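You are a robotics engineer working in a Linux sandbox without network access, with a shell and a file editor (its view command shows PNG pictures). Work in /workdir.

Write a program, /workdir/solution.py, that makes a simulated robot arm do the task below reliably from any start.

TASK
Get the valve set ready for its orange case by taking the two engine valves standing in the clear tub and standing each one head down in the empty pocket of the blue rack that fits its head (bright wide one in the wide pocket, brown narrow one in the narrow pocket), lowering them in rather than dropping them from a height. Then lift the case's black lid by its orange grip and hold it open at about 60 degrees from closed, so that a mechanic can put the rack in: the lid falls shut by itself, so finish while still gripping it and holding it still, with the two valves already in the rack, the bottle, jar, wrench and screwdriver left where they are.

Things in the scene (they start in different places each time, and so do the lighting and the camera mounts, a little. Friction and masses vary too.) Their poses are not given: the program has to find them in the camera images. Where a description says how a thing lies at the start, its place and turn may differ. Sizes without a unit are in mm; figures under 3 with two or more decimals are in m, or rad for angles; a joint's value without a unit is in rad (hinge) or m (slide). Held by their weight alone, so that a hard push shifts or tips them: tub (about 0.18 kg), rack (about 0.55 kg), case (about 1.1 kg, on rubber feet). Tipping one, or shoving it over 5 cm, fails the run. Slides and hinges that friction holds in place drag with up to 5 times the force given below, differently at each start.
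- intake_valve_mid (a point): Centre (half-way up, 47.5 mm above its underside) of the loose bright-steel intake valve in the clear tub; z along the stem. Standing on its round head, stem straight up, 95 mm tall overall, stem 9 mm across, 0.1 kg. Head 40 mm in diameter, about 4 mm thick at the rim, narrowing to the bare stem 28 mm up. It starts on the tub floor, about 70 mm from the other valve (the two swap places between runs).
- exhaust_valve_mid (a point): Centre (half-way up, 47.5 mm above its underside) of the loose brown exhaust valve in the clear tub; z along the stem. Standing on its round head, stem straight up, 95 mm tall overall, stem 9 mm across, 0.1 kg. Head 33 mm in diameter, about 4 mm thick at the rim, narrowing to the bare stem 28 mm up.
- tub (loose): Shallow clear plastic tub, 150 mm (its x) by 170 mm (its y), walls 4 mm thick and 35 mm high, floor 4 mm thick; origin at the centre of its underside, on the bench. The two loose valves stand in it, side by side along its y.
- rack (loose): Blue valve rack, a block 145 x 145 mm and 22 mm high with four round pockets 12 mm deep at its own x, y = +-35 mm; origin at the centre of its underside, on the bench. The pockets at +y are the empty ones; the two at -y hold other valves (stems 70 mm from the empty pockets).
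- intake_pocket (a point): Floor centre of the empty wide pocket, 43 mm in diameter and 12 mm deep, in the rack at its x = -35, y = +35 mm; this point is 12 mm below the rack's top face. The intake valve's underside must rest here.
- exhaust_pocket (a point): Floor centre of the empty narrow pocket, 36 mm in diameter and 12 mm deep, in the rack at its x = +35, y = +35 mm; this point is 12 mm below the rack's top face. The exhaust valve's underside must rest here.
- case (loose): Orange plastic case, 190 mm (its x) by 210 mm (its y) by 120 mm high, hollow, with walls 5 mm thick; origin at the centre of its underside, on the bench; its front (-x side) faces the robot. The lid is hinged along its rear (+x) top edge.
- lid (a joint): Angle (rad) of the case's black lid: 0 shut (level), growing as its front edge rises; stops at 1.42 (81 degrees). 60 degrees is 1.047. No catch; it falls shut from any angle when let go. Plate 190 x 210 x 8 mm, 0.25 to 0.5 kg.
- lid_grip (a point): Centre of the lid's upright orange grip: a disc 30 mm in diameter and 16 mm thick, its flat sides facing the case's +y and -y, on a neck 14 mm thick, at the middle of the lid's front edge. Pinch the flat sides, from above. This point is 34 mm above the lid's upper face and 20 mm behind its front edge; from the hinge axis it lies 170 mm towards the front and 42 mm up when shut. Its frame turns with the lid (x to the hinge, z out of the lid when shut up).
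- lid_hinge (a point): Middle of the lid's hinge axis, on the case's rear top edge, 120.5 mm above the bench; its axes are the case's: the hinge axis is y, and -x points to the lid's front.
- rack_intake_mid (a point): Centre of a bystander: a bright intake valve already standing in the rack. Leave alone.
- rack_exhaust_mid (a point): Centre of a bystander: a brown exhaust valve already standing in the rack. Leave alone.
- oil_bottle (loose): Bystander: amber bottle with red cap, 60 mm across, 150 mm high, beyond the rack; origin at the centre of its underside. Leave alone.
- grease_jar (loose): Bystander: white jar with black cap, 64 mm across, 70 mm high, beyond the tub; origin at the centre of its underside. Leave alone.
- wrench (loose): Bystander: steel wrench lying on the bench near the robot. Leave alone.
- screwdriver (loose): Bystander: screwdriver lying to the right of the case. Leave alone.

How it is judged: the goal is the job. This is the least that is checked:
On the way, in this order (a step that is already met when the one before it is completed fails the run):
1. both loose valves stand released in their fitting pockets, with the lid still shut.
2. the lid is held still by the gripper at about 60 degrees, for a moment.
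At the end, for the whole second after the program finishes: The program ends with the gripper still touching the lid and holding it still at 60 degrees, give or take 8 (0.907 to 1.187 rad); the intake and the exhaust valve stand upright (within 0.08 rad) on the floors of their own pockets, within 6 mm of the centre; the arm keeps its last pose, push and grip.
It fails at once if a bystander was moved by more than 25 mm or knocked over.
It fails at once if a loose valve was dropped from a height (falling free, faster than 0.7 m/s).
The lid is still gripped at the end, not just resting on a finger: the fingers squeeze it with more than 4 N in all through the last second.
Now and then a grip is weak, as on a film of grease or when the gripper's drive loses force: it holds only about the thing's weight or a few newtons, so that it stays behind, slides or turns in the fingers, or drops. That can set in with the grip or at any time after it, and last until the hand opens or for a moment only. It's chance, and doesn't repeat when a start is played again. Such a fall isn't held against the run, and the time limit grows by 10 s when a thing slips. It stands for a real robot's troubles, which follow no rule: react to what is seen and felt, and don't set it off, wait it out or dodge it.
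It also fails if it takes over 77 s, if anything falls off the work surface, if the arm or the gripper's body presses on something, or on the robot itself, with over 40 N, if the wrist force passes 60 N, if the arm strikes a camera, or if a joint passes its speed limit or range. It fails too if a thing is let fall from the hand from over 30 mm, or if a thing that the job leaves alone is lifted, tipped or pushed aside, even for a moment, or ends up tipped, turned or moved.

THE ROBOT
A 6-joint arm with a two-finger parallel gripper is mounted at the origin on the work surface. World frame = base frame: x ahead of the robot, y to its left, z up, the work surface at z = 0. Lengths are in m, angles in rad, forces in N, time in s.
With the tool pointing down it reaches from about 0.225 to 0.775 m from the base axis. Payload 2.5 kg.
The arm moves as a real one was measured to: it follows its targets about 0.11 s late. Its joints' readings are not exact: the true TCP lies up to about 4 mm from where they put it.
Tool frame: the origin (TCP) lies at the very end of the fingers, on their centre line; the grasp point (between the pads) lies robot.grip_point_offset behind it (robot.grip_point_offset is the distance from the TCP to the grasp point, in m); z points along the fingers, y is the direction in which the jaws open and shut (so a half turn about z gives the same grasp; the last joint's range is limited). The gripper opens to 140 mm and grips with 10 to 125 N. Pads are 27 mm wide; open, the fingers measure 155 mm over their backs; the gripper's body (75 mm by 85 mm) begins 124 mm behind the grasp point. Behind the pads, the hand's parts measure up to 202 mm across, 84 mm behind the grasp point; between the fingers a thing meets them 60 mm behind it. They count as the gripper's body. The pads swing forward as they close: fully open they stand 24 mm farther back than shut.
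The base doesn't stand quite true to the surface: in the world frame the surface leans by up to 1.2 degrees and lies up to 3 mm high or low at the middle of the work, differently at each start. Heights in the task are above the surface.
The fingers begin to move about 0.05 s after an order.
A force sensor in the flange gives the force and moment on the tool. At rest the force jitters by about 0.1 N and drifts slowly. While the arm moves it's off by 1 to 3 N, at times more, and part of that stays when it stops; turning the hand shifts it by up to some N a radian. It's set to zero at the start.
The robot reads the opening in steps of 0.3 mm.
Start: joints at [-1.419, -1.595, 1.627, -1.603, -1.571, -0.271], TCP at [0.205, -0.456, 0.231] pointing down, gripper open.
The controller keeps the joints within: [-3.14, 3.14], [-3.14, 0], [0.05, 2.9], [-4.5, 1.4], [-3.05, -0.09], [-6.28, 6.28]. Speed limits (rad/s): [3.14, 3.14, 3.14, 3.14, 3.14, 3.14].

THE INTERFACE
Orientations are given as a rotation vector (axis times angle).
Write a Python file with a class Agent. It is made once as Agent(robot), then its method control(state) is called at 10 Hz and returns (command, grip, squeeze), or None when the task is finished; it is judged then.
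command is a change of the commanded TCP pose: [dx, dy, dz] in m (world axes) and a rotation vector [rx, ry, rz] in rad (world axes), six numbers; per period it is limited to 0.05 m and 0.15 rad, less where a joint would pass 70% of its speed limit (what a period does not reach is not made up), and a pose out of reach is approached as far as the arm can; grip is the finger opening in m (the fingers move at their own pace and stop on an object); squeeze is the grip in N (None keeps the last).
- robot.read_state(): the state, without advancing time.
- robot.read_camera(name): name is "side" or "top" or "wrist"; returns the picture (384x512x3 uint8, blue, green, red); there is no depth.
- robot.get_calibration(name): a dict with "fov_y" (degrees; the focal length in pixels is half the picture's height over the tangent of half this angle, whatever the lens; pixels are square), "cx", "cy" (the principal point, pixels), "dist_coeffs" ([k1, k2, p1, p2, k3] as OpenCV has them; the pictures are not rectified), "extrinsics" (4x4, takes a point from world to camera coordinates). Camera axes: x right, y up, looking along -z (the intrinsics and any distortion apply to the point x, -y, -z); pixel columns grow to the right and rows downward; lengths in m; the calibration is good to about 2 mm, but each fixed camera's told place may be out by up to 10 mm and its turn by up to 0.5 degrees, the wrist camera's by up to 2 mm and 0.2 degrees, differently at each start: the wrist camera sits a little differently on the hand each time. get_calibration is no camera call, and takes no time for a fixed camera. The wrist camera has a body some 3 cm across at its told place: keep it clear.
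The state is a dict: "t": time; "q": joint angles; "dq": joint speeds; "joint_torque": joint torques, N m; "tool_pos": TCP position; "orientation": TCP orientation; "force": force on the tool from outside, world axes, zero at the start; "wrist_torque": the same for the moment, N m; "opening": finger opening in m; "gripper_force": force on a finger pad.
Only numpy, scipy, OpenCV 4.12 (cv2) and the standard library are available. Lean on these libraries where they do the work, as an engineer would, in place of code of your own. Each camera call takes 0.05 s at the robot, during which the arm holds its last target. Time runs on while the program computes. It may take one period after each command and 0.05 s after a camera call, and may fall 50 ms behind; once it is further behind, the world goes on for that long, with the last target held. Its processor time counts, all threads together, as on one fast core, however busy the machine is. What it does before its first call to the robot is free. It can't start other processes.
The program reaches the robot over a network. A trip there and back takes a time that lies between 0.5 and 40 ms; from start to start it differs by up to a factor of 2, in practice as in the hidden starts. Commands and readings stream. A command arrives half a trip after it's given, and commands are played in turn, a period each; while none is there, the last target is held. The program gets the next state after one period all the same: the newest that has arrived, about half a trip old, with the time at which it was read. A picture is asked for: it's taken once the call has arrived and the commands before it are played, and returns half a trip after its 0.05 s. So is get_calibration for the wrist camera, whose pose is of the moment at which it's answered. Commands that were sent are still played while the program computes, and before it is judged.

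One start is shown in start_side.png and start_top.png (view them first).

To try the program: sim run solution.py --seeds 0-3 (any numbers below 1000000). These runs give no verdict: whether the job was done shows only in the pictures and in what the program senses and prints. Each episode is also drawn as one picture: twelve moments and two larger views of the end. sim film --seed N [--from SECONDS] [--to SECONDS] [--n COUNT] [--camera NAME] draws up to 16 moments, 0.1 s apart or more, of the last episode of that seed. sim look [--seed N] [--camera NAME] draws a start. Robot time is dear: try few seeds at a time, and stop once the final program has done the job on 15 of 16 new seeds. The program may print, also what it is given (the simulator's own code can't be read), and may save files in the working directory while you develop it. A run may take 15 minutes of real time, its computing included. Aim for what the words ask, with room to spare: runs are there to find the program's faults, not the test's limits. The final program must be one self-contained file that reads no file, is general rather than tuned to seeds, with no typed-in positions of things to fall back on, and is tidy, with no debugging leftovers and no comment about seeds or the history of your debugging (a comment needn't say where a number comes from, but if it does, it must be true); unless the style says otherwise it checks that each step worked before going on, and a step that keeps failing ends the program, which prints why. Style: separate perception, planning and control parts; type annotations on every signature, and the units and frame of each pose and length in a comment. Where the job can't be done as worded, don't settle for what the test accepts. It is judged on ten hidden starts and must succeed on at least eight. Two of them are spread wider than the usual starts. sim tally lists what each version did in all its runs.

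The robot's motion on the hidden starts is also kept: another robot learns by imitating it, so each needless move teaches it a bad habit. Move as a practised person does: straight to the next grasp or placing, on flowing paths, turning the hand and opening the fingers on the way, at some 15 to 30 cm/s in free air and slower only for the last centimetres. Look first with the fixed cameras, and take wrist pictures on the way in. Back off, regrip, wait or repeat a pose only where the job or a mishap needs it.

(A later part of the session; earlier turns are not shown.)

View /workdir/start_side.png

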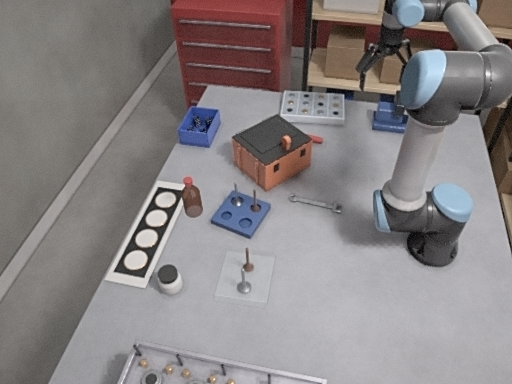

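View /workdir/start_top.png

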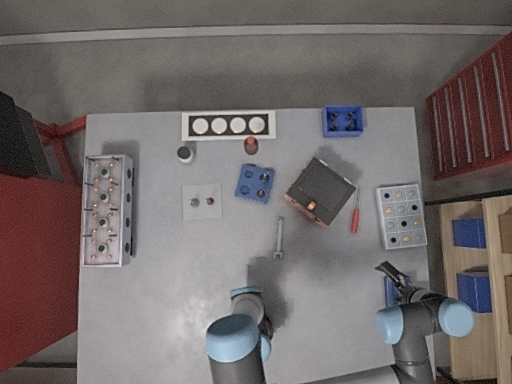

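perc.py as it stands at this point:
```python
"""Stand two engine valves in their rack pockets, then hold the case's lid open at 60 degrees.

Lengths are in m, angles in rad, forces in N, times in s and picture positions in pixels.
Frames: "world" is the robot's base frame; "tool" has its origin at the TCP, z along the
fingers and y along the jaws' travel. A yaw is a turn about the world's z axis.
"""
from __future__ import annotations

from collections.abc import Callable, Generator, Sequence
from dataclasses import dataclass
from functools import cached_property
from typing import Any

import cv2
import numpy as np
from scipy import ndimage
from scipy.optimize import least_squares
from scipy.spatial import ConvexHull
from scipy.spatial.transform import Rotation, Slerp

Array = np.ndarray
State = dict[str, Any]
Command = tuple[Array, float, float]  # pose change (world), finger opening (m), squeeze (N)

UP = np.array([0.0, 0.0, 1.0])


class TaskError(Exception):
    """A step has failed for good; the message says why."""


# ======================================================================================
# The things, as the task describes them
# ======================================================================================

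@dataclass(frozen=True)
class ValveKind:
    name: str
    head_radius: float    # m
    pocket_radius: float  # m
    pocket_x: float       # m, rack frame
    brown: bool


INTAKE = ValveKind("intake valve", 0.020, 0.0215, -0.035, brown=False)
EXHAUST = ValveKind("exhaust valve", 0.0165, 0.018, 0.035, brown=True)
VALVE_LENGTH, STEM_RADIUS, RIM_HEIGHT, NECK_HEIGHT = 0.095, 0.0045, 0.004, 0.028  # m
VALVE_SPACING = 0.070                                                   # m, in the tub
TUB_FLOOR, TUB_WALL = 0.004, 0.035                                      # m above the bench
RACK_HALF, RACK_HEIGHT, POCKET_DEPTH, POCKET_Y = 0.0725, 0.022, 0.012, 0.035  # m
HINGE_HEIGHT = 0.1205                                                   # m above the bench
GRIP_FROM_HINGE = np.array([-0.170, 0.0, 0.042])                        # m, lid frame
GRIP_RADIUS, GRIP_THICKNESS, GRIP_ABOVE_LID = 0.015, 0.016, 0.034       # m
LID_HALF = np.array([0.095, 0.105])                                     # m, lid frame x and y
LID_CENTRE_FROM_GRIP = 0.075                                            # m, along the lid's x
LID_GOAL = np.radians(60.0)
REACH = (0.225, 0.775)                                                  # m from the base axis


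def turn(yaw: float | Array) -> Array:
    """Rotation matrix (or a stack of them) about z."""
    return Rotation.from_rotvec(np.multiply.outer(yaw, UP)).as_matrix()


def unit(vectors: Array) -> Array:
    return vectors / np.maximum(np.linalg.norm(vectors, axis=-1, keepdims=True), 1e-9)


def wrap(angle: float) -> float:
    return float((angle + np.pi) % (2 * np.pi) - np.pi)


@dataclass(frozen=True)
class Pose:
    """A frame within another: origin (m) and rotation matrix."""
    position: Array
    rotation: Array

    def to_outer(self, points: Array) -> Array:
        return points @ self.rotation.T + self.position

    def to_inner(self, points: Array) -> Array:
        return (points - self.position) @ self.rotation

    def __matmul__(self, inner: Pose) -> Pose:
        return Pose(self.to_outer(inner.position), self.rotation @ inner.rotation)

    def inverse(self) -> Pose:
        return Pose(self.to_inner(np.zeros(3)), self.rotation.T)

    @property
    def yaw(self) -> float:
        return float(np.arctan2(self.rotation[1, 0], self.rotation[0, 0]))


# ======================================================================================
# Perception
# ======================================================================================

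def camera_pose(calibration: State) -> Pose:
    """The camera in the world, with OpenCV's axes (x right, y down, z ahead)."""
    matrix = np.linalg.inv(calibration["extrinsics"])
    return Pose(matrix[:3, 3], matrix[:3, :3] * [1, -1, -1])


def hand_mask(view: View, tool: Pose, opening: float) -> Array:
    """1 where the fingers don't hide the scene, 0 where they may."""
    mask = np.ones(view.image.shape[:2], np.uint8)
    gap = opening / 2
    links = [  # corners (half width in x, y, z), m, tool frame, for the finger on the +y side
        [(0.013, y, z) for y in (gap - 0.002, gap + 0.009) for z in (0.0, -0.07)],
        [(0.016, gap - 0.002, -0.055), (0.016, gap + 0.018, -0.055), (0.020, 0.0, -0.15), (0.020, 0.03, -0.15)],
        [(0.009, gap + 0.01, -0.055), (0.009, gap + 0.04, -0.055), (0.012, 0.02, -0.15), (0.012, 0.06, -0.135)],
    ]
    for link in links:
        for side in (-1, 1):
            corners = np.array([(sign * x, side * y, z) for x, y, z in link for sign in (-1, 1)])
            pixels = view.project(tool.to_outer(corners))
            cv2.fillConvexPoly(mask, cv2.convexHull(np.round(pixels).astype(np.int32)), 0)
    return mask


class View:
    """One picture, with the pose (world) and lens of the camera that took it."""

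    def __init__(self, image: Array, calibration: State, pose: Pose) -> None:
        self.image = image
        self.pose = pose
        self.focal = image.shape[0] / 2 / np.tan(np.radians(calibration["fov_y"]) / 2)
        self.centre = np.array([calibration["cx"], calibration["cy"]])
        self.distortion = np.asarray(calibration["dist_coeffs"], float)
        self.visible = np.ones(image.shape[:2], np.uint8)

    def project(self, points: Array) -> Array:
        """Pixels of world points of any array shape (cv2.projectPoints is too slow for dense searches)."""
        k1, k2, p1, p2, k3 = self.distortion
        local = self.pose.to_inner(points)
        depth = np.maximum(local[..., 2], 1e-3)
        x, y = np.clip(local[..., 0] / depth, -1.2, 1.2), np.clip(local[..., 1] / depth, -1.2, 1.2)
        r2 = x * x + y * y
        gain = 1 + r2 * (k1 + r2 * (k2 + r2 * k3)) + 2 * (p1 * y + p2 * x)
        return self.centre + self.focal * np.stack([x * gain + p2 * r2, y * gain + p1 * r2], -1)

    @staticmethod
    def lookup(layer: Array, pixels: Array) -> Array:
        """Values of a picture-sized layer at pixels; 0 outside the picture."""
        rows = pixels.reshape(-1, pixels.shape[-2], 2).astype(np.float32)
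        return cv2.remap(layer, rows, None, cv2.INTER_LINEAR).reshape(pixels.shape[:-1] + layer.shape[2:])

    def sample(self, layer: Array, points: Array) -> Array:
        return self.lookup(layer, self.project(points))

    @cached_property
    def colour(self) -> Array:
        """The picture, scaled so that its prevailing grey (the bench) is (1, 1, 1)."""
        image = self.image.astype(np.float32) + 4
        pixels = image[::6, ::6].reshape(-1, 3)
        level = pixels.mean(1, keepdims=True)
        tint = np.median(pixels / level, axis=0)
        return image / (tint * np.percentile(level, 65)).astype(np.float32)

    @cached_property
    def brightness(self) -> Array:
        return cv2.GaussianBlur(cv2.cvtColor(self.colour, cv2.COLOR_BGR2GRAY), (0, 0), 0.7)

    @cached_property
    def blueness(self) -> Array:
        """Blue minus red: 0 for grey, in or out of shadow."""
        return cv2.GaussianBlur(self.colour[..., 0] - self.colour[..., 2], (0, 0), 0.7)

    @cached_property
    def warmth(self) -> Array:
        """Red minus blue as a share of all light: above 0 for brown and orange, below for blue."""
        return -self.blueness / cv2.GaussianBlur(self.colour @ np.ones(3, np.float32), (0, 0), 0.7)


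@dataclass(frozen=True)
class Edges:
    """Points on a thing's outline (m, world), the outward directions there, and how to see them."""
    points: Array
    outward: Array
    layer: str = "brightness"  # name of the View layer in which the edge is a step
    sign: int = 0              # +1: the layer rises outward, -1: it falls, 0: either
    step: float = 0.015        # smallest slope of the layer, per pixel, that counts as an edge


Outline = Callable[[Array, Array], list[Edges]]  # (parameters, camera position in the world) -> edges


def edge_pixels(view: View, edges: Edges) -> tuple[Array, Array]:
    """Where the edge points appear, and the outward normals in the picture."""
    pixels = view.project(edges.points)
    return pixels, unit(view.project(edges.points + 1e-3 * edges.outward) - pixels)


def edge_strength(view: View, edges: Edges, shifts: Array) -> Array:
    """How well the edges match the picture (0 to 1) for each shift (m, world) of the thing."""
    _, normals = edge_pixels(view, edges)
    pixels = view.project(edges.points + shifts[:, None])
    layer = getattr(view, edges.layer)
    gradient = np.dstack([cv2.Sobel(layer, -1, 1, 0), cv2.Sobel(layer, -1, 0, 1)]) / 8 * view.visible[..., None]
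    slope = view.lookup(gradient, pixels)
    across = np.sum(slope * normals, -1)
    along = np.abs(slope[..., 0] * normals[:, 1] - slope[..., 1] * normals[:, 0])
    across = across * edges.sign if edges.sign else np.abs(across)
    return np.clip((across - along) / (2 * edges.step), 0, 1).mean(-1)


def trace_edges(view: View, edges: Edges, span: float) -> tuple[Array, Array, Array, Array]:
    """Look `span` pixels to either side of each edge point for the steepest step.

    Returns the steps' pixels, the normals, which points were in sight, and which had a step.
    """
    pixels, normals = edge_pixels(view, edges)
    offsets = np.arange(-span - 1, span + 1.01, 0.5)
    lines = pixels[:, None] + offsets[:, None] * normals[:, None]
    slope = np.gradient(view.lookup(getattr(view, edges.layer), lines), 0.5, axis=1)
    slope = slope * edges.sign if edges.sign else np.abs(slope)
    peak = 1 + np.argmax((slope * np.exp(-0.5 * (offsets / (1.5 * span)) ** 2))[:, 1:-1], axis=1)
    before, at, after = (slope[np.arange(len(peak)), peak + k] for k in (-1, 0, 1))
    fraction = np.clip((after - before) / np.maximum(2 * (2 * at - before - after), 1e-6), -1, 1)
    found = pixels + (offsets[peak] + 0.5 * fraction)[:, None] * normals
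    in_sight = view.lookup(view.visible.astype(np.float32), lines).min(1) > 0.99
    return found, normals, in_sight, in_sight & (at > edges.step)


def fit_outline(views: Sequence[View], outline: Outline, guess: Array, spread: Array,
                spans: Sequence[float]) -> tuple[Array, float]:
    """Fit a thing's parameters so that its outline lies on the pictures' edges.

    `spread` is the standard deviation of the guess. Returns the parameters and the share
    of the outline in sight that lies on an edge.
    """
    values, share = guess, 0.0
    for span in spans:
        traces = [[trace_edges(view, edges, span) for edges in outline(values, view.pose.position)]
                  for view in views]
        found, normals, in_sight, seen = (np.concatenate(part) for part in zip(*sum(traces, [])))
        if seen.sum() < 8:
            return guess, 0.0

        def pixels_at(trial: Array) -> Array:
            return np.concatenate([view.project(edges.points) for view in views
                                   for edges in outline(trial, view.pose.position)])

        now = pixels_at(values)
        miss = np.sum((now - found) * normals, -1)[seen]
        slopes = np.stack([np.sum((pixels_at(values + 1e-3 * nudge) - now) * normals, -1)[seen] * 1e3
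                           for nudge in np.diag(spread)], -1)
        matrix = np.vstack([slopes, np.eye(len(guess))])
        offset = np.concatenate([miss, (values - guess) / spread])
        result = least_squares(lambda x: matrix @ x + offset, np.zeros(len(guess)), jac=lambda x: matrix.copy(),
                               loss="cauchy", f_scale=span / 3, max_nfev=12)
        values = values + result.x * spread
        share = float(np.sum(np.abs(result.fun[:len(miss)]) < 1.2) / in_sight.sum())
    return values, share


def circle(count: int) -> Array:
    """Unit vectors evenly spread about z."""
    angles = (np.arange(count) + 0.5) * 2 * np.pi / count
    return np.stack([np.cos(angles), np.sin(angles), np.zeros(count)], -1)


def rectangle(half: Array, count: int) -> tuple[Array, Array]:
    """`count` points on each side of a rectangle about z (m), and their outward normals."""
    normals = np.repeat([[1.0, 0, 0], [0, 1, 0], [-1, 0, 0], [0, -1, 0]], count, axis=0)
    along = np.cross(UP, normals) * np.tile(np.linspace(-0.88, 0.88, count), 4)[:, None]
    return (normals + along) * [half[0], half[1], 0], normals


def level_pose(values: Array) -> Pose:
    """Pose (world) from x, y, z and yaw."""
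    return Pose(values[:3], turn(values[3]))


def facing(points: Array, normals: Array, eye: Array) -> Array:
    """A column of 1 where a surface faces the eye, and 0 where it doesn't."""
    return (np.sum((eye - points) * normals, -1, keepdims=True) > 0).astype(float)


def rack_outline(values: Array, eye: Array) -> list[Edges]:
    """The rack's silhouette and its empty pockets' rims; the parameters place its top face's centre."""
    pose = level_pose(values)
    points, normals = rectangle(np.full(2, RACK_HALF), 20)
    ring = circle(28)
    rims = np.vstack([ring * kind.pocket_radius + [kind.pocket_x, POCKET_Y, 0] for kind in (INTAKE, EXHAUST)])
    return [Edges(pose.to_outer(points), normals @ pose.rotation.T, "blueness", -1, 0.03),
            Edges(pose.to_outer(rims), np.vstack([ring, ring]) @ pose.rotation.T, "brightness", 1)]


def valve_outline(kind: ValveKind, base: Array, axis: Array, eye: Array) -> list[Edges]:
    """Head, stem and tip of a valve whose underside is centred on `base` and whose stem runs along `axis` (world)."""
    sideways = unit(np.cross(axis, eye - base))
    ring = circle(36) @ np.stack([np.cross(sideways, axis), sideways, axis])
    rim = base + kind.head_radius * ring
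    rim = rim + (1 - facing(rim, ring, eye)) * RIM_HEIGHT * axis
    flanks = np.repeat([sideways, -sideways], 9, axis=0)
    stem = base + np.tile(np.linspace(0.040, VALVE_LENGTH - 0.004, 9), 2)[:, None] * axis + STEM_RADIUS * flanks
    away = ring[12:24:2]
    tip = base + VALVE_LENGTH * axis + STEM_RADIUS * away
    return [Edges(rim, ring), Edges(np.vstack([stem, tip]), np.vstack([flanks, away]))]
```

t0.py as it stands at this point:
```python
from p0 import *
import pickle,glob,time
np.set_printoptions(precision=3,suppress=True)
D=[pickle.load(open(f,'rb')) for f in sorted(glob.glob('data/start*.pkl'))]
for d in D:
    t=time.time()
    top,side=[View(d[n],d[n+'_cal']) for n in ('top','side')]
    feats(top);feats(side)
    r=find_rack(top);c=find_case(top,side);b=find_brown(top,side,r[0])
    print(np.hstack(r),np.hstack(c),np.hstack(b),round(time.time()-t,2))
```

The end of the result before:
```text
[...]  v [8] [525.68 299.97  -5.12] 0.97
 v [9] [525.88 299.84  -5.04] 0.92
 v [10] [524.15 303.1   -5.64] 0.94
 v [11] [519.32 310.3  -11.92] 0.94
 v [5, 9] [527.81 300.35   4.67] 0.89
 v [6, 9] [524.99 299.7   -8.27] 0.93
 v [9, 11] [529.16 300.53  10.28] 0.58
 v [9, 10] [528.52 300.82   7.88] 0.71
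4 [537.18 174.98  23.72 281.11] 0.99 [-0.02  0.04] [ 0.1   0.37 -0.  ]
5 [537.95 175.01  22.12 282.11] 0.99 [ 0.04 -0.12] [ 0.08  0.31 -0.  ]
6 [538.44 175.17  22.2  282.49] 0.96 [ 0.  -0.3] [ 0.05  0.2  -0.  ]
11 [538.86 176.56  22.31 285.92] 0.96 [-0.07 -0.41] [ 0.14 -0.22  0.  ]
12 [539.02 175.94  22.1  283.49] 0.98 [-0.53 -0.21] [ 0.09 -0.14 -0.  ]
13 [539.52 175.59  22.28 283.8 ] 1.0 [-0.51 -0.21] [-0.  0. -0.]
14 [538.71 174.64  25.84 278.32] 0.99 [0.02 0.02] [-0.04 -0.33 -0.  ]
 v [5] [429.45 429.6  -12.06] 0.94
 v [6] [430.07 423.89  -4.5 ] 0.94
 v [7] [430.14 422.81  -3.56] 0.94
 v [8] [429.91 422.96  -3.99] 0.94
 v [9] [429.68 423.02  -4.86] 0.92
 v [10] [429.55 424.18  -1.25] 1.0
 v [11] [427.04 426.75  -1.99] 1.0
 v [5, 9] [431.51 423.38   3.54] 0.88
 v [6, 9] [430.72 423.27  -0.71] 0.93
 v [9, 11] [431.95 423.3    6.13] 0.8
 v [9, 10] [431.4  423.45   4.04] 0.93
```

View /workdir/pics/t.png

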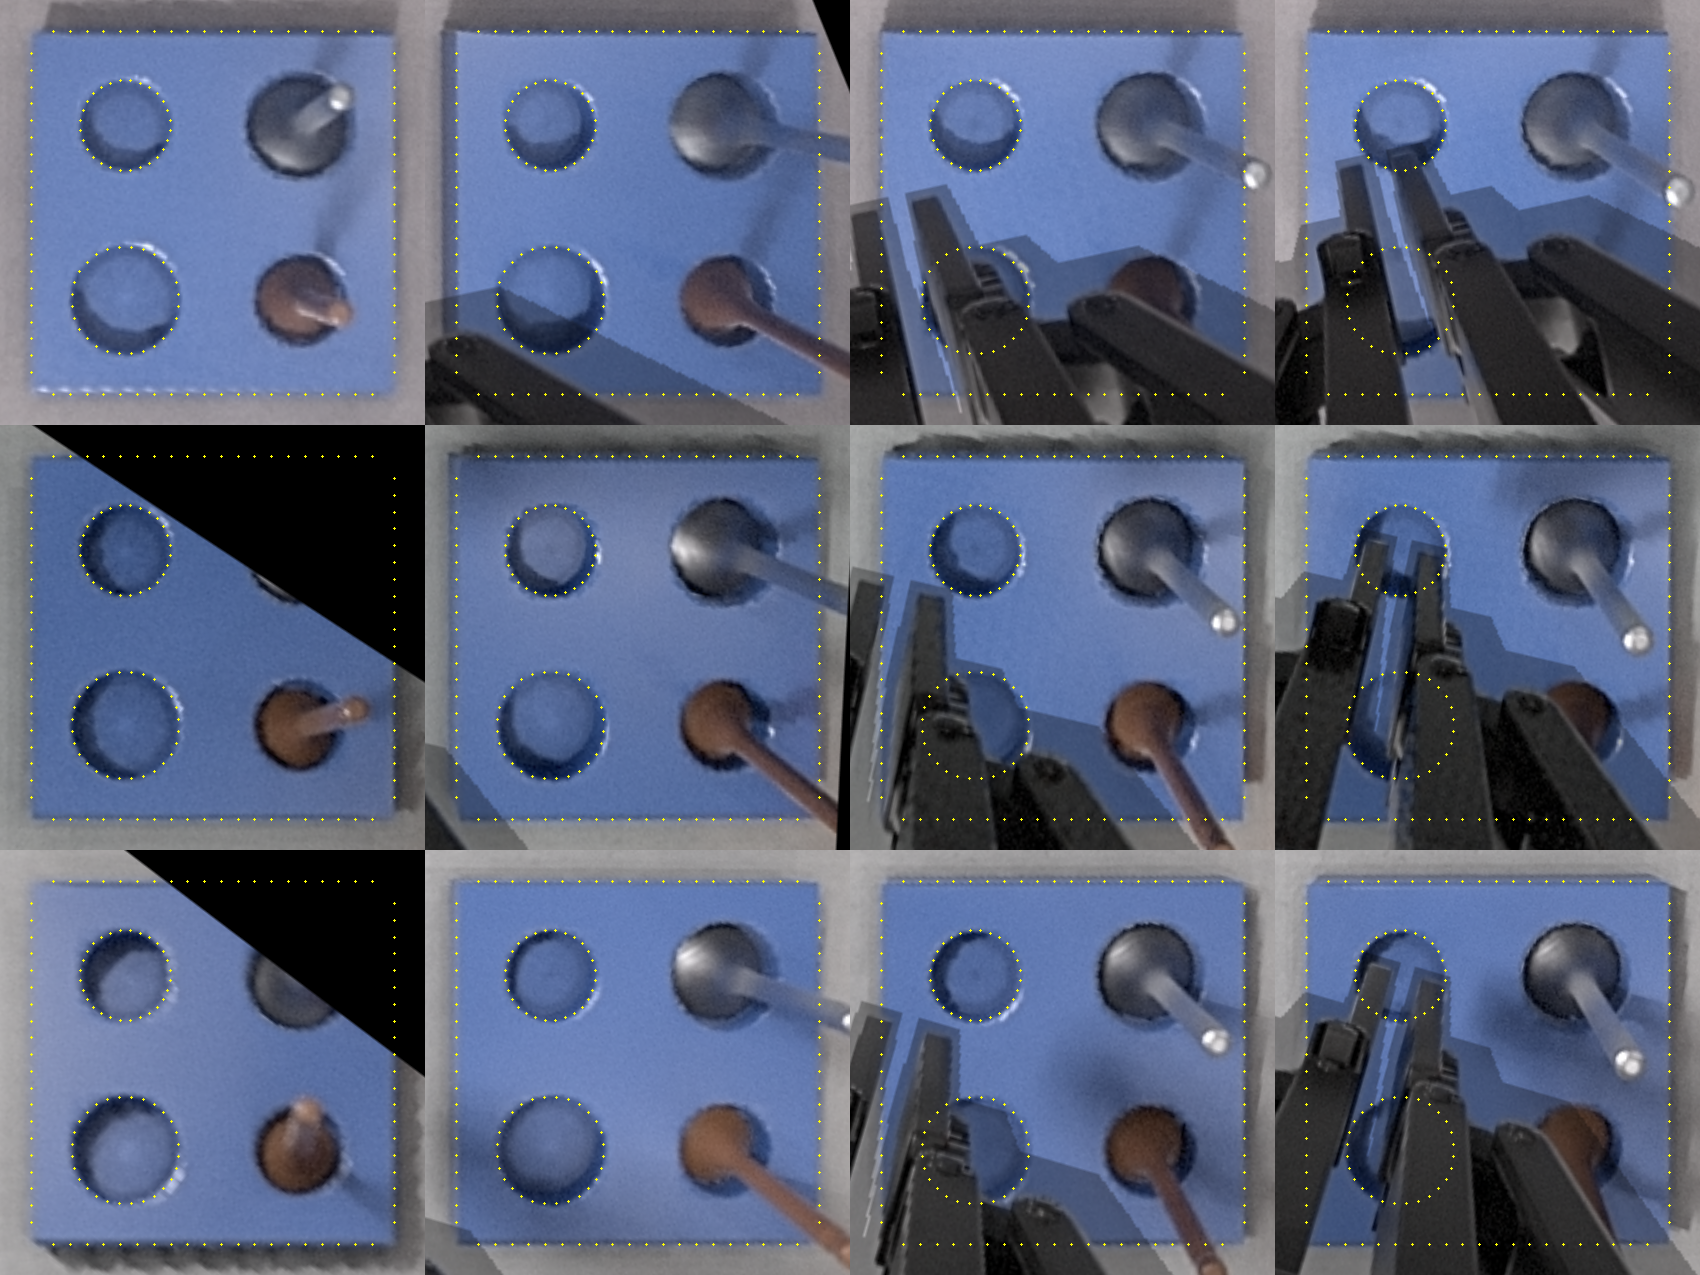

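```bash
cd /workdir; python3 - <<'E'
s=open('perc.py').read()
s=s[:s.index('def valve_outline')]
s=s.replace('''def facing(points: Array, normals: Array, eye: Array) -> Array:
    """A column of 1 where a surface faces the eye, and 0 where it doesn't."""
    return (np.sum((eye - points) * normals, -1, keepdims=True) > 0).astype(float)


''','')
s=s.replace("from scipy.spatial import ConvexHull\n","")
s+='''def valve_outline(kind: ValveKind, base: Array, axis: Array, eye: Array) -> list[Edges]:
    """Head rim, then stem and tip, of a valve with its underside at `base` and its stem along `axis` (world)."""
    sideways = unit(np.cross(axis, eye - base))
    ring = circle(36) @ np.stack([np.cross(sideways, axis), sideways, axis])
    rim = base + (kind.head_radius - RIM_BEVEL) * ring + RIM_HEIGHT / 2 * axis
    flanks = np.repeat([sideways, -sideways], 9, axis=0)
    stem = base + np.tile(np.linspace(0.040, VALVE_LENGTH - 0.004, 9), 2)[:, None] * axis + STEM_RADIUS * flanks
    away = ring[12:24:2]
    tip = base + VALVE_LENGTH * axis + STEM_RADIUS * away
    return [Edges(rim, ring), Edges(np.vstack([stem, tip]), np.vstack([flanks, away]))]


def lid_outline(values: Array, eye: Array) -> list[Edges]:
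    """The shut lid's upper edges and its grip's flanks; the parameters place the grip's centre."""
    pose = level_pose(values)
    points, normals = rectangle(LID_HALF, 16)
    points = points + [LID_CENTRE_FROM_GRIP, 0, -GRIP_ABOVE_LID]
    local_eye = pose.to_inner(eye)
    sees_side = np.sum((local_eye - points) * normals, -1) > 0
    points[sees_side] -= LID_THICKNESS * UP
    ring = circle(24)[:, [0, 2, 1]]
    flank = np.array([0.0, 1.0, 0.0])
    rims, outward = [], []
    for side in (-1, 1):
        face = side * GRIP_THICKNESS / 2 * flank
        upper = ring[ring @ unit(local_eye * [1, 0, 1]) > 0.5]
        rims.append(face + GRIP_RADIUS * upper)
        outward.append(np.tile(side * flank, (len(upper), 1)))
    return [Edges(pose.to_outer(points), normals @ pose.rotation.T, "brightness", 1),
            Edges(pose.to_outer(np.vstack(rims)), np.vstack(outward) @ pose.rotation.T, "brightness", -1)]


def shifts_within(radius: float, step: float) -> Array:
    """Level shifts (m) on a square grid within a circle."""
    ticks = np.arange(-radius, radius + step / 2, step)
    grid = np.stack(np.meshgrid(ticks, ticks, [0.0]), -1).reshape(-1, 3)
    return grid[np.linalg.norm(grid, axis=1) <= radius]


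# ---- Fixed cameras: where everything is, to a centimetre or two -----------------------

@dataclass
class Scene:
    """What is known of the things (m, world)."""
    rack: Array                # x, y, z of the top face's centre, and yaw
    grip: Array                # x, y, z of the shut lid's grip, and the case's yaw
    valves: dict[str, Array]   # centre of each loose valve's underside

    def pocket(self, kind: ValveKind) -> Array:
        """Centre of a pocket's mouth."""
        return level_pose(self.rack).to_outer(np.array([kind.pocket_x, POCKET_Y, 0.0]))

    def rack_stems(self) -> list[Array]:
        return [level_pose(self.rack).to_outer(np.array([kind.pocket_x, -POCKET_Y, 0.0])) for kind in (INTAKE, EXHAUST)]


class BenchMap:
    """The fixed cameras' pictures, resampled on level grids over the arm's reach."""
    CELL = 0.003  # m

    def __init__(self, top: View, side: View) -> None:
        self.top, self.side = top, side
        far = REACH[1] + 0.075
        self.x, self.y = np.meshgrid(np.arange(0.1, far, self.CELL), np.arange(-far, far, self.CELL), indexing="ij")
        distance = np.hypot(self.x, self.y)
        self.in_reach = (distance > REACH[0]) & (distance < REACH[1])

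    def grid(self, height: float) -> Array:
        return np.stack([self.x, self.y, np.full_like(self.x, height)], -1)

    def find_rack(self) -> Array:
        """The blue square of the rack's size, turned so that its two valves stand at its -y."""
        grid = self.grid(RACK_HEIGHT)
        blue = (self.top.sample(self.top.warmth, grid) < -0.07).astype(np.uint8)
        blue = cv2.morphologyEx(blue, cv2.MORPH_CLOSE, np.ones((5, 5), np.uint8))
        best, best_share = None, 0.5
        for contour in cv2.findContours(blue, cv2.RETR_EXTERNAL, cv2.CHAIN_APPROX_SIMPLE)[0]:
            (column, row), size, angle = cv2.minAreaRect(contour)
            cell = (round(row), round(column))
            if np.abs(np.array(size) * self.CELL - 2 * RACK_HALF).max() > 0.04 or not self.in_reach[cell]:
                continue
            values, share = fit_outline([self.top], lambda v, eye: rack_outline(v, eye)[:1],
                                        np.append(grid[cell], -np.radians(angle)),
                                        np.array([0.02, 0.02, 0.002, 0.2]), (4, 2, 2))
            if share > best_share:
                best, best_share = values, share
        if best is None:
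            raise TaskError("the rack is not to be seen")
        heads = np.vstack([shifts_within(0.012, 0.004) + [x, -POCKET_Y, -0.005] for x in (-0.035, 0.035)])
        yaws = best[3] + np.arange(4) * np.pi / 2
        warmth = self.top.sample(self.top.warmth, best[:3] + heads @ turn(yaws).transpose(0, 2, 1)).mean(1)
        return np.append(best[:3], wrap(yaws[np.argmax(warmth)]))

    def find_grip(self) -> Array:
        """The orange spot that has a dark lid behind it and orange walls below that."""
        top, side = self.top, self.side
        grid = self.grid(HINGE_HEIGHT + GRIP_FROM_HINGE[2])
        warm = cv2.GaussianBlur(top.sample(top.warmth, grid + GRIP_RADIUS / 2 * UP), (0, 0), 1.5)
        spots = grid[(warm == ndimage.maximum_filter(warm, 7)) & (warm > 0.08) & self.in_reach]
        if len(spots) == 0:
            raise TaskError("the lid's grip is not to be seen")
        yaws = np.radians(np.arange(-90, 90, 3))
        rim, normals = rectangle(LID_HALF, 9)
        rim = rim + [LID_CENTRE_FROM_GRIP, 0, -GRIP_ABOVE_LID]

        def seen(view: View, layer: Array, points: Array) -> Array:
            return view.sample(layer, spots[:, None, None] + points @ turn(yaws).transpose(0, 2, 1))

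        contrast = seen(top, top.brightness, rim + 0.009 * normals) - seen(top, top.brightness, rim - 0.009 * normals)
        score = np.clip(contrast, -0.3, 0.3).mean(-1)
        for view in (top, side):
            score -= 2 * np.abs(seen(view, view.warmth, rim - 0.025 * normals)).mean(-1)
        score += np.clip(seen(side, side.warmth, rim - 0.07 * UP), 0, 0.2).mean(-1)
        spot, yaw = np.unravel_index(np.argmax(score), score.shape)
        values, share = fit_outline([top], lambda v, eye: lid_outline(v, eye)[:1], np.append(spots[spot], yaws[yaw]),
                                    np.array([0.01, 0.01, 0.002, 0.1]), (4, 2, 2))
        if share < 0.3:
            raise TaskError("the case is not to be seen")
        return values

    def find_brown_valve(self, rack: Array, grip: Array) -> Array:
        """The small brown spot on plain ground that both cameras see on the bench, off the rack and the case."""
        grid = self.grid(TUB_FLOOR + 2 * RIM_HEIGHT)
        distance = np.hypot(*np.mgrid[-14:15, -14:15]) * self.CELL
        ring = ((distance > 0.030) & (distance < 0.043)).astype(np.float32)
        scores = []
        for view in (self.top, self.side):
            warm = view.sample(view.warmth, grid)
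            scores.append(cv2.GaussianBlur(warm, (0, 0), 2) - 2 * cv2.filter2D(np.abs(warm), -1, ring / ring.sum()))
        score = np.minimum(scores[0], ndimage.maximum_filter(scores[1], 17)) + 0.1 * scores[0]
        case = level_pose(grip).to_outer(np.array([LID_CENTRE_FROM_GRIP, 0.0, 0.0]))
        free = (np.hypot(self.x - rack[0], self.y - rack[1]) > 0.10) & (np.hypot(self.x - case[0], self.y - case[1]) > 0.16)
        left_of_case = self.y > case[1]
        score[~(self.in_reach & free & left_of_case)] = 0
        if score.max() < 0.01:
            raise TaskError("the exhaust valve is not to be seen")
        return grid[np.unravel_index(np.argmax(score), score.shape)] - 2 * RIM_HEIGHT * UP


def survey(top: View, side: View) -> Scene:
    """Find the rack, the case and the brown valve. The grey valve is left to the wrist camera."""
    bench = BenchMap(top, side)
    rack, grip = bench.find_rack(), bench.find_grip()
    return Scene(rack, grip, {EXHAUST.name: bench.find_brown_valve(rack, grip)})


# ---- Wrist camera: to a millimetre or better -------------------------------------------

def measure_rack(view: View, guess: Array, spread: Sequence[float], spans: Sequence[float]) -> Array | None:
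    values, share = fit_outline([view], rack_outline, guess, np.array(spread), spans)
    return values if share > 0.6 else None


def measure_grip(view: View, guess: Array) -> Array | None:
    values, _ = fit_outline([view], lambda v, eye: lid_outline(v, eye)[:1], guess,
                            np.array([0.015, 0.015, 0.005, 0.05]), (20, 10, 5))
    values, share = fit_outline([view], lid_outline, values, np.array([0.01, 0.01, 0.005, 0.05]), (4, 2, 2))
    return values if share > 0.5 else None


def find_standing_valve(view: View, kind: ValveKind, guess: Array, shifts: Array) -> Array | None:
    """The underside (world) of an upright valve at one of the given shifts (m) from the guess."""
    head, stem = valve_outline(kind, guess, UP, view.pose.position)
    score = 0.6 * edge_strength(view, head, shifts)
    likely = np.argsort(score)[-200:]
    score = score[likely] + 0.4 * edge_strength(view, stem, shifts[likely])
    body = guess + shifts[likely][:, None] + np.vstack([0.6 * kind.head_radius * circle(8) + 0.008 * UP])
    score[(view.sample(view.warmth, body).mean(1) > 0.05) != kind.brown] = 0
    if score.max() < 0.35:
        return None
    values, share = fit_outline([view], lambda v, eye: valve_outline(kind, v, UP, eye)[:1],
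                                guess + shifts[likely[np.argmax(score)]], np.array([0.005, 0.005, 0.001]), (3, 2))
    return values if share > 0.5 else None


def measure_held_valve(view: View, tool: Pose, kind: ValveKind, guess: Array, depth_spread: float) -> Array | None:
    """The underside (m, tool frame) of the valve in the hand, if it's within a few millimetres of the guess."""
    axis = -tool.rotation[:, 2]
    values, share = fit_outline([view], lambda v, eye: valve_outline(kind, tool.to_outer(v), axis, eye)[:1],
                                guess, np.array([0.003, 0.003, depth_spread]), (4, 2, 2))
    return values if share > 0.6 else None


def hide_held_valve(view: View, tool: Pose, kind: ValveKind, held: Array) -> None:
    """Mark the part of the picture that the valve in the hand (underside in m, tool frame) covers."""
    rim = tool.to_outer(held + (kind.head_radius + 0.001) * circle(24) - RIM_HEIGHT / 2 * UP)
    cv2.fillConvexPoly(view.visible, np.round(view.project(rim)).astype(np.int32), 0)


# ======================================================================================
# Planning
# ======================================================================================

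PERIOD = 0.1                 # s
FREE_SPEED = 0.28            # m/s, empty hand
CARRY_SPEED = 0.20           # m/s
TURN_SPEED = 0.9             # rad/s
ACCELERATION = 0.6           # m/s^2, mean over a ramp
PINCH_HEIGHT = 0.058         # m from a valve's underside up to the TCP
STEM_CLEARANCE = 0.024       # m between the fingertips and the top of a stem they pass over
CARRY_HEIGHT = TUB_WALL + 0.016  # m from the bench up to a carried valve's underside
PASSING_DISTANCE = 0.042     # m between a carried valve's axis and any other valve's
CASE_CLEARANCE = 0.030       # m between the fingertips and the top of the lid's grip
LID_HAND_LEAN = np.radians(15.0)  # the hand leans towards the robot, to keep the raised grip in reach


def progress(distance: float, speed: float, least_time: float = 0.3) -> Array:
    """Share of a move done after each period: smooth ramps at both ends, `speed` (m/s) between them."""
    speed = min(speed, np.sqrt(max(distance, 1e-6) * ACCELERATION))
    ramp = speed / ACCELERATION
    duration = distance / speed + ramp
    count = int(np.ceil(max(duration, least_time) / PERIOD))
    times = (np.arange(count) + 0.5) / count * duration
    pace = np.sin(np.pi / 2 * np.minimum(np.minimum(times, duration - times) / ramp, 1)) ** 2
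    return np.cumsum(pace) / pace.sum()


def straight(shift: Array, speed: float, rotation: Array | None = None, least_time: float = 0.3) -> Array:
    """Steps (one row of six for each period, world) that make a shift (m) and a rotation (vector)."""
    change = np.append(shift, np.zeros(3) if rotation is None else rotation)
    least_time = max(least_time, 1.5 * np.linalg.norm(change[3:]) / TURN_SPEED)
    return np.outer(np.diff(progress(np.linalg.norm(shift), speed, least_time), prepend=0), change)


def along(path: Array, speed: float) -> Array:
    """Steps that follow a finely sampled path (m, world) without turning the hand."""
    arc = np.append(0, np.cumsum(np.linalg.norm(np.diff(path, axis=0), axis=1)))
    stations = np.append(0, progress(arc[-1], speed)) * arc[-1]
    points = np.stack([np.interp(stations, arc, axis) for axis in path.T], -1)
    return np.pad(np.diff(points, axis=0), ((0, 0), (0, 3)))


def carry_path(start: Array, end: Array, stems: Sequence[Array]) -> Array:
    """The shortest of a family of level curves (m, world) that passes the standing stems at a safe distance."""
    line = (end - start) * [1, 1, 0]
    sideways = unit(np.cross(UP, line))
    u = np.linspace(0, 1, 60)[:, None]
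    bulges = np.arange(-0.16, 0.161, 0.02)
    early, late = (b.reshape(-1, 1, 1) for b in np.meshgrid(bulges, bulges))
    paths = start + u * line + 3 * u * (1 - u) * ((1 - u) * early + u * late) * sideways
    cost = np.linalg.norm(np.diff(paths, axis=1), axis=-1).sum(1)
    for stem in stems:
        gap = np.linalg.norm((paths - stem)[..., :2], axis=-1).min(1)
        cost += 100 * np.maximum(PASSING_DISTANCE - gap, 0)
    return paths[np.argmin(cost)]


def hand_rotation(yaw: float, lean: float = 0.0) -> Array:
    """The tool pointing down (world), its x and camera towards `yaw`, its fingertips tipped that way by `lean`."""
    return Rotation.from_euler("ZYX", [yaw, -lean, np.pi]).as_matrix()


def grip_position(grip: Array, angle: float | Array) -> Array:
    """Where the grip's centre is (m, world) with the lid at an angle, given the shut lid's grip."""
    swung = Rotation.from_rotvec(np.multiply.outer(angle, [0, 1, 0])).apply(GRIP_FROM_HINGE)
    return level_pose(grip).to_outer(swung - GRIP_FROM_HINGE)


# ======================================================================================
# Control
# ======================================================================================

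Steps = Generator[Command, None, Any]  # a piece of the job: yields one command for each period

PICTURE_AGE = 0.055          # s by which a picture is older than the state read just after it
VALVE_OPENING, LID_OPENING = 0.036, 0.050   # m
VALVE_SQUEEZE, LID_SQUEEZE, HOLD_SQUEEZE = 25.0, 22.0, 45.0  # N
TOUCH_FORCE = 4.0            # N
ATTEMPTS = 4


def tool_pose(state: State) -> Pose:
    return Pose(np.array(state["tool_pos"]), Rotation.from_rotvec(state["orientation"]).as_matrix())


class Arm:
    """Plays overlapping moves, whose sum is one flowing path, and takes wrist pictures along it."""

    def __init__(self, robot: Any) -> None:
        self.robot = robot
        self.state: State = robot.read_state()
        self.commanded = tool_pose(self.state)  # world
        self.steps = np.zeros((0, 6))           # pose changes still to be played
        self.opening = float(self.state["opening"])
        self.squeeze = VALVE_SQUEEZE
        self.lens = robot.get_calibration("wrist")
        self.camera_in_tool = self.commanded.inverse() @ camera_pose(self.lens)

    @property
    def goal(self) -> Pose:
        """The tool's pose (world) once all steps are played."""
        total = self.steps.sum(0)
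        return Pose(self.commanded.position + total[:3],
                    Rotation.from_rotvec(total[3:]).as_matrix() @ self.commanded.rotation)

    def add(self, steps: Array, delay: int = 0) -> int:
        """Lay a move over the others, `delay` periods from now. Returns the periods until its end."""
        delay = max(delay, 0)
        end = delay + len(steps)
        self.steps = np.pad(self.steps, ((0, max(end - len(self.steps), 0)), (0, 0)))
        self.steps[delay:end] += steps
        return end

    def rotation_to(self, rotation: Array) -> Array:
        """Rotation vector (world) from the goal's orientation to another."""
        return Rotation.from_matrix(rotation @ self.goal.rotation.T).as_rotvec()

    def steer(self, position: Array, periods: int) -> None:
        """Bend the current move so that it ends at a position (m, world), within so many periods."""
        self.add(straight(position - self.goal.position, FREE_SPEED, least_time=periods * PERIOD))

    def brake(self) -> None:
        """Drop the planned moves and come to rest within two periods."""
        self.steps = self.steps[:1] * [[0.5], [0.15]] if len(self.steps) else self.steps

    def tick(self) -> Steps:
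        step = self.steps[0] if len(self.steps) else np.zeros(6)
        self.steps = self.steps[1:]
        self.commanded = Pose(self.commanded.position + step[:3],
                              Rotation.from_rotvec(step[3:]).as_matrix() @ self.commanded.rotation)
        yield step, self.opening, self.squeeze

    def play(self, periods: int | None = None) -> Steps:
        """Play so many periods, or all that is planned."""
        for _ in range(len(self.steps) if periods is None else periods):
            yield from self.tick()

    def look(self) -> tuple[View, Pose]:
        """A wrist picture, and the tool's pose (world) at the moment it was taken."""
        before = self.state
        image = self.robot.read_camera("wrist")
        after = self.state = self.robot.read_state()
        share = float(np.clip(1 - PICTURE_AGE / max(after["t"] - before["t"], 1e-3), 0, 1))
        turning = Slerp([0, 1], Rotation.from_rotvec([before["orientation"], after["orientation"]]))
        tool = Pose((1 - share) * before["tool_pos"] + share * after["tool_pos"], turning(share).as_matrix())
        view = View(image, self.lens, tool @ self.camera_in_tool)
        view.visible = hand_mask(view, tool, after["opening"])
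        return view, tool

    def fixed_view(self, name: str) -> View:
        calibration = self.robot.get_calibration(name)
        return View(self.robot.read_camera(name), calibration, camera_pose(calibration))

    def holds(self, width: float) -> bool:
        """Whether the fingers have stopped on something about that wide (m)."""
        return abs(self.state["opening"] - width) < 0.004

    def close(self, squeeze: float) -> Steps:
        """Close the fingers until they stop."""
        self.opening, self.squeeze = 0.0, squeeze
        yield from self.play(2)
        for _ in range(12):
            last = self.state["opening"]
            yield from self.tick()
            if abs(self.state["opening"] - last) < 0.0008:
                return

    def release(self, opening: float) -> Steps:
        self.opening = opening
        yield from self.play(2)


class Agent:
    """The job, step by step."""

    def __init__(self, robot: Any) -> None:
        self.arm = Arm(robot)
        self.grasp_offset = float(robot.grip_point_offset)  # m
        self.job = self.run()

    def control(self, state: State) -> Command | None:
        self.arm.state = state
        try:
            return next(self.job, None)
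        except TaskError as error:
            print(f"Stopped: {error}")
            return None

    def run(self) -> Steps:
        arm = self.arm
        self.scene = scene = survey(arm.fixed_view("top"), arm.fixed_view("side"))
        yield from self.travel_to_tub()
        for kind in (EXHAUST, INTAKE):
            if kind is INTAKE:
                yield from self.hop_to(scene.valves[kind.name])
            held = yield from self.pick(kind)
            held = yield from self.carry(kind, held)
            yield from self.insert(kind, held)
        yield from self.open_lid()

    def travel_to_tub(self) -> Steps:
        arm, scene = self.arm, self.scene
        valve = scene.valves[EXHAUST.name]
        yaw = np.arctan2(*(valve + scene.rack[:3])[1::-1]) / 2
        arm.opening = VALVE_OPENING
        end = arm.add(straight((valve - arm.goal.position) * [1, 1, 0], FREE_SPEED, arm.rotation_to(hand_rotation(yaw))))
        sink = straight((valve[2] + VALVE_LENGTH + STEM_CLEARANCE + 0.01 - arm.goal.position[2]) * UP, 0.12)
        arm.add(sink, end + 1 - len(sink))
        yield from arm.play(end - 7)
        view, _ = arm.look()
        yield from arm.tick()
        rack = measure_rack(view, scene.rack, (0.02, 0.02, 0.01, 0.05), (14, 7, 3, 2))
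        if rack is not None:
            scene.rack = rack
            valve = valve + (rack[2] - RACK_HEIGHT) * UP
        found = find_standing_valve(view, EXHAUST, valve, shifts_within(0.035, 0.0015))
        if found is not None:
            valve = scene.valves[EXHAUST.name] = found
            arm.steer(np.append(found[:2], arm.goal.position[2]), 6)
        yield from arm.tick()
        ring = shifts_within(VALVE_SPACING + 0.03, 0.002)
        other = find_standing_valve(view, INTAKE, valve, ring[np.linalg.norm(ring, axis=1) > 0.04])
        if other is None:
            raise TaskError("no intake")
        scene.valves[INTAKE.name] = other
        yield from arm.play(4)

    def hop_to(self, valve: Array) -> Steps:
        arm = self.arm
        height = max(valve[2], self.scene.rack[2] - POCKET_DEPTH) + VALVE_LENGTH + STEM_CLEARANCE
        risen = arm.add(straight((height - arm.goal.position[2]) * UP, FREE_SPEED))
        end = arm.add(straight((valve - arm.goal.position) * [1, 1, 0], FREE_SPEED), risen - 2)
        yield from arm.play(end - 1)

    def pick(self, kind: ValveKind) -> Steps:
        arm, scene = self.arm, self.scene
        valve = scene.valves[kind.name]
        arm.add(straight((valve[2] + PINCH_HEIGHT - arm.goal.position[2]) * UP, 0.13))
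        yield from arm.play(2)
        view, _ = arm.look()
        found = find_standing_valve(view, kind, valve, shifts_within(0.010, 0.001))
        if found is None:
            raise TaskError("no valve")
        valve = scene.valves[kind.name] = found
        arm.steer(valve + PINCH_HEIGHT * UP, 3)
        yield from arm.play()
        yield from arm.close(VALVE_SQUEEZE)
        if not arm.holds(2 * STEM_RADIUS):
            raise TaskError("missed")
        return arm.commanded.to_inner(valve)

    def carry(self, kind: ValveKind, held: Array) -> Steps:
        arm, scene = self.arm, self.scene
        start = arm.goal.to_outer(held)
        stems = scene.rack_stems() + [place for name, place in scene.valves.items() if name != kind.name]
        lifted = arm.add(straight((CARRY_HEIGHT - TUB_FLOOR) * UP, 0.15))
        end = arm.add(along(carry_path(start, scene.pocket(kind), stems), CARRY_SPEED), lifted - 2)
        yield from arm.play(lifted)
        view, tool = arm.look()
        seen = measure_held_valve(view, tool, kind, held, 0.003)
        print("held", held, seen)
        if seen is None:
            raise TaskError("not held")
        held = seen
        yield from arm.play(end - lifted - 6)
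        view, tool = arm.look()
        seen = measure_held_valve(view, tool, kind, held, 0.001)
        print("held", seen)
        if seen is None:
            raise TaskError("not held")
        held = seen
        hide_held_valve(view, tool, kind, held)
        rack = measure_rack(view, scene.rack, (0.005, 0.005, 0.002, 0.02), (7, 3, 2))
        print("rack", scene.rack, rack)
        if rack is not None:
            scene.rack = rack
        shift = scene.pocket(kind) + 0.008 * UP - arm.goal.to_outer(held)
        arm.steer(arm.goal.position + shift * [1, 1, 0], 4)
        arm.add(straight(shift[2] * UP, 0.05), 3)
        yield from arm.play(7)
        view, tool = arm.look()
        print("held", measure_held_valve(view, tool, kind, held, 0.001))
        hide_held_valve(view, tool, kind, held)
        rack = measure_rack(view, scene.rack, (0.003, 0.003, 0.001, 0.01), (4, 2, 2))
        print("rack", rack)
        if rack is not None:
            scene.rack = rack
        arm.steer(arm.goal.position + (scene.pocket(kind) - arm.goal.to_outer(held)) * [1, 1, 0], 2)
        yield from arm.play(max(len(arm.steps) - 1, 2))
        return held

    def insert(self, kind: ValveKind, held: Array) -> Steps:
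        arm, scene = self.arm, self.scene
        mouth = scene.pocket(kind)
        rest = arm.state["force"][2]
        for _ in range(25):
            depth = mouth[2] - arm.goal.to_outer(held)[2]
            arm.add(np.array([[0, 0, -(0.025 if depth < POCKET_DEPTH - 0.004 else 0.012) * PERIOD, 0, 0, 0]]))
            yield from arm.tick()
            if arm.state["force"][2] - rest > TOUCH_FORCE:
                break
        touch = tool_pose(arm.state)
        depth = mouth[2] - touch.to_outer(held)[2]
        print("touch depth", depth, arm.state["force"][2] - rest)
        arm.add(np.array([[0, 0, touch.position[2] - arm.goal.position[2], 0, 0, 0]]))
        if depth < POCKET_DEPTH / 2:
            yield from arm.play(3)
            arm.look()
            raise TaskError("on the rim")
        yield from arm.release(VALVE_OPENING)
        scene.valves[kind.name] = mouth - POCKET_DEPTH * UP

    def open_lid(self) -> Steps:
        arm, scene = self.arm, self.scene

        def pinch_pose() -> Pose:
            rotation = hand_rotation(scene.grip[3], LID_HAND_LEAN)
            return Pose(scene.grip[:3] + self.grasp_offset * rotation[:, 2], rotation)

        pinch = pinch_pose()
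        height = scene.grip[2] + GRIP_RADIUS + CASE_CLEARANCE
        risen = arm.add(straight((height - arm.goal.position[2]) * UP, FREE_SPEED))
        end = arm.add(straight((pinch.position - arm.goal.position) * [1, 1, 0], FREE_SPEED,
                               arm.rotation_to(pinch.rotation)), risen - 4)
        yield from arm.play(risen)
        arm.opening = LID_OPENING
        yield from arm.play(end - risen - 2)
        view, _ = arm.look()
        grip = measure_grip(view, scene.grip)
        print("grip", scene.grip, grip)
        if grip is None:
            raise TaskError("no grip")
        scene.grip = grip
        pinch = pinch_pose()
        shift = pinch.position - arm.goal.position
        arm.add(straight(shift * [1, 1, 0], FREE_SPEED, least_time=0.4))
        arm.add(straight(shift[2] * UP, 0.12, arm.rotation_to(pinch.rotation)), 1)
        yield from arm.play()
        yield from arm.close(LID_SQUEEZE)
        arm.look()
        arm.add(along(grip_position(scene.grip, np.linspace(0, LID_GOAL, 60)), 0.13))
        yield from arm.play()
        arm.squeeze = HOLD_SQUEEZE
        yield from arm.play(4)
        arm.look()
        arm.fixed_view("side")
        yield from arm.play(5)
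'''
s=s.replace("LID_CENTRE_FROM_GRIP = 0.075 ","LID_THICKNESS = 0.008                                                   # m\nLID_CENTRE_FROM_GRIP = 0.075 ")
s=s.replace("VALVE_SPACING =","RIM_BEVEL = 0.0004  # m by which a head's rounded rim looks smaller in radius than it is\nVALVE_SPACING =")
open('solution.py','w').write(s)
E
cat > rec.py <<'E'

import pickle as _pk, time as _tm
np.set_printoptions(precision=4,suppress=True,linewidth=160)
_R={'log':[],'pics':[],'fixed':[]}
_look=Arm.look; _fixed=Arm.fixed_view; _ctl=Agent.control
def _l(self):
    v,t=_look(self); _R['pics'].append((self.state['t'],v.image,v.pose.position,v.pose.rotation,t.position,t.rotation,self.state['opening'])); _R['lens']=self.lens; return v,t
def _f(self,n):
    v=_fixed(self,n); _R['fixed'].append((n,v.image,self.robot.get_calibration(n))); return v
def _c(self,st):
    try: r=_ctl(self,st)
    except Exception:
        import traceback; print(traceback.format_exc()); r=None
    _R['log'].append((st,None if r is None else (np.array(r[0]),r[1],r[2])))
    if r is None or st['t']>75:
        n=f'data/run{_tm.time():.3f}.pkl'; _pk.dump(_R,open(n,'wb')); print(n); return None
    return r
Arm.look=_l; Arm.fixed_view=_f; Agent.control=_c
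E
cat > t4.py <<'E'
from solution import *
import pickle,glob,time
np.set_printoptions(precision=3,suppress=True)
for f in sorted(glob.glob('data/start*.pkl')):
    d=pickle.load(open(f,'rb'));t=time.time()
    try: print(survey(*[View(d[n],d[n+'_cal'],camera_pose(d[n+'_cal'])) for n in ('top','side')]),round(time.time()-t,2))
    except TaskError as e: print(e)
E
python3 t4.py
```

```text
Scene(rack=array([0.597, 0.004, 0.022, 0.21 ]), grip=array([ 0.421, -0.237,  0.162,  0.002]), valves={'exhaust valve': array([0.541, 0.302, 0.004])}) 0.12
Scene(rack=array([ 0.537,  0.018,  0.022, -0.219]), grip=array([ 0.489, -0.277,  0.145, -0.22 ]), valves={'exhaust valve': array([0.586, 0.299, 0.004])}) 0.1
Scene(rack=array([0.552, 0.179, 0.023, 0.285]), grip=array([ 0.543, -0.13 ,  0.15 , -0.007]), valves={'exhaust valve': array([0.445, 0.428, 0.004])}) 0.1
Scene(rack=array([ 0.461,  0.   ,  0.022, -0.13 ]), grip=array([ 0.444, -0.233,  0.151, -0.736]), valves={'exhaust valve': array([0.457, 0.236, 0.004])}) 0.1
Scene(rack=array([0.443, 0.096, 0.022, 0.277]), grip=array([ 0.471, -0.142,  0.162, -0.231]), valves={'exhaust valve': array([0.667, 0.242, 0.004])}) 0.1
Scene(rack=array([ 0.58 ,  0.031,  0.022, -0.075]), grip=array([ 0.489, -0.226,  0.138, -0.09 ]), valves={'exhaust valve': array([0.658, 0.269, 0.004])}) 0.1
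Scene(rack=array([ 0.477, -0.017,  0.022,  0.303]), grip=array([ 0.444, -0.248,  0.147, -0.207]), valves={'exhaust valve': array([0.559, 0.245, 0.004])}) 0.1
Scene(rack=array([ 0.653,  0.118,  0.022, -0.267]), grip=array([ 0.52 , -0.279,  0.162, -0.212]), valves={'exhaust valve': array([0.379, 0.32 , 0.004])}) 0.1
the exhaust valve is not to be seen
Scene(rack=array([ 0.633,  0.112,  0.022, -0.117]), grip=array([ 0.469, -0.321,  0.162, -0.235]), valves={'exhaust valve': array([0.469, 0.338, 0.004])}) 0.11
the exhaust valve is not to be seen
Scene(rack=array([ 0.622,  0.173,  0.022, -0.225]), grip=array([ 0.502, -0.205,  0.151,  0.043]), valves={'exhaust valve': array([ 0.772, -0.001,  0.004])}) 0.1
```

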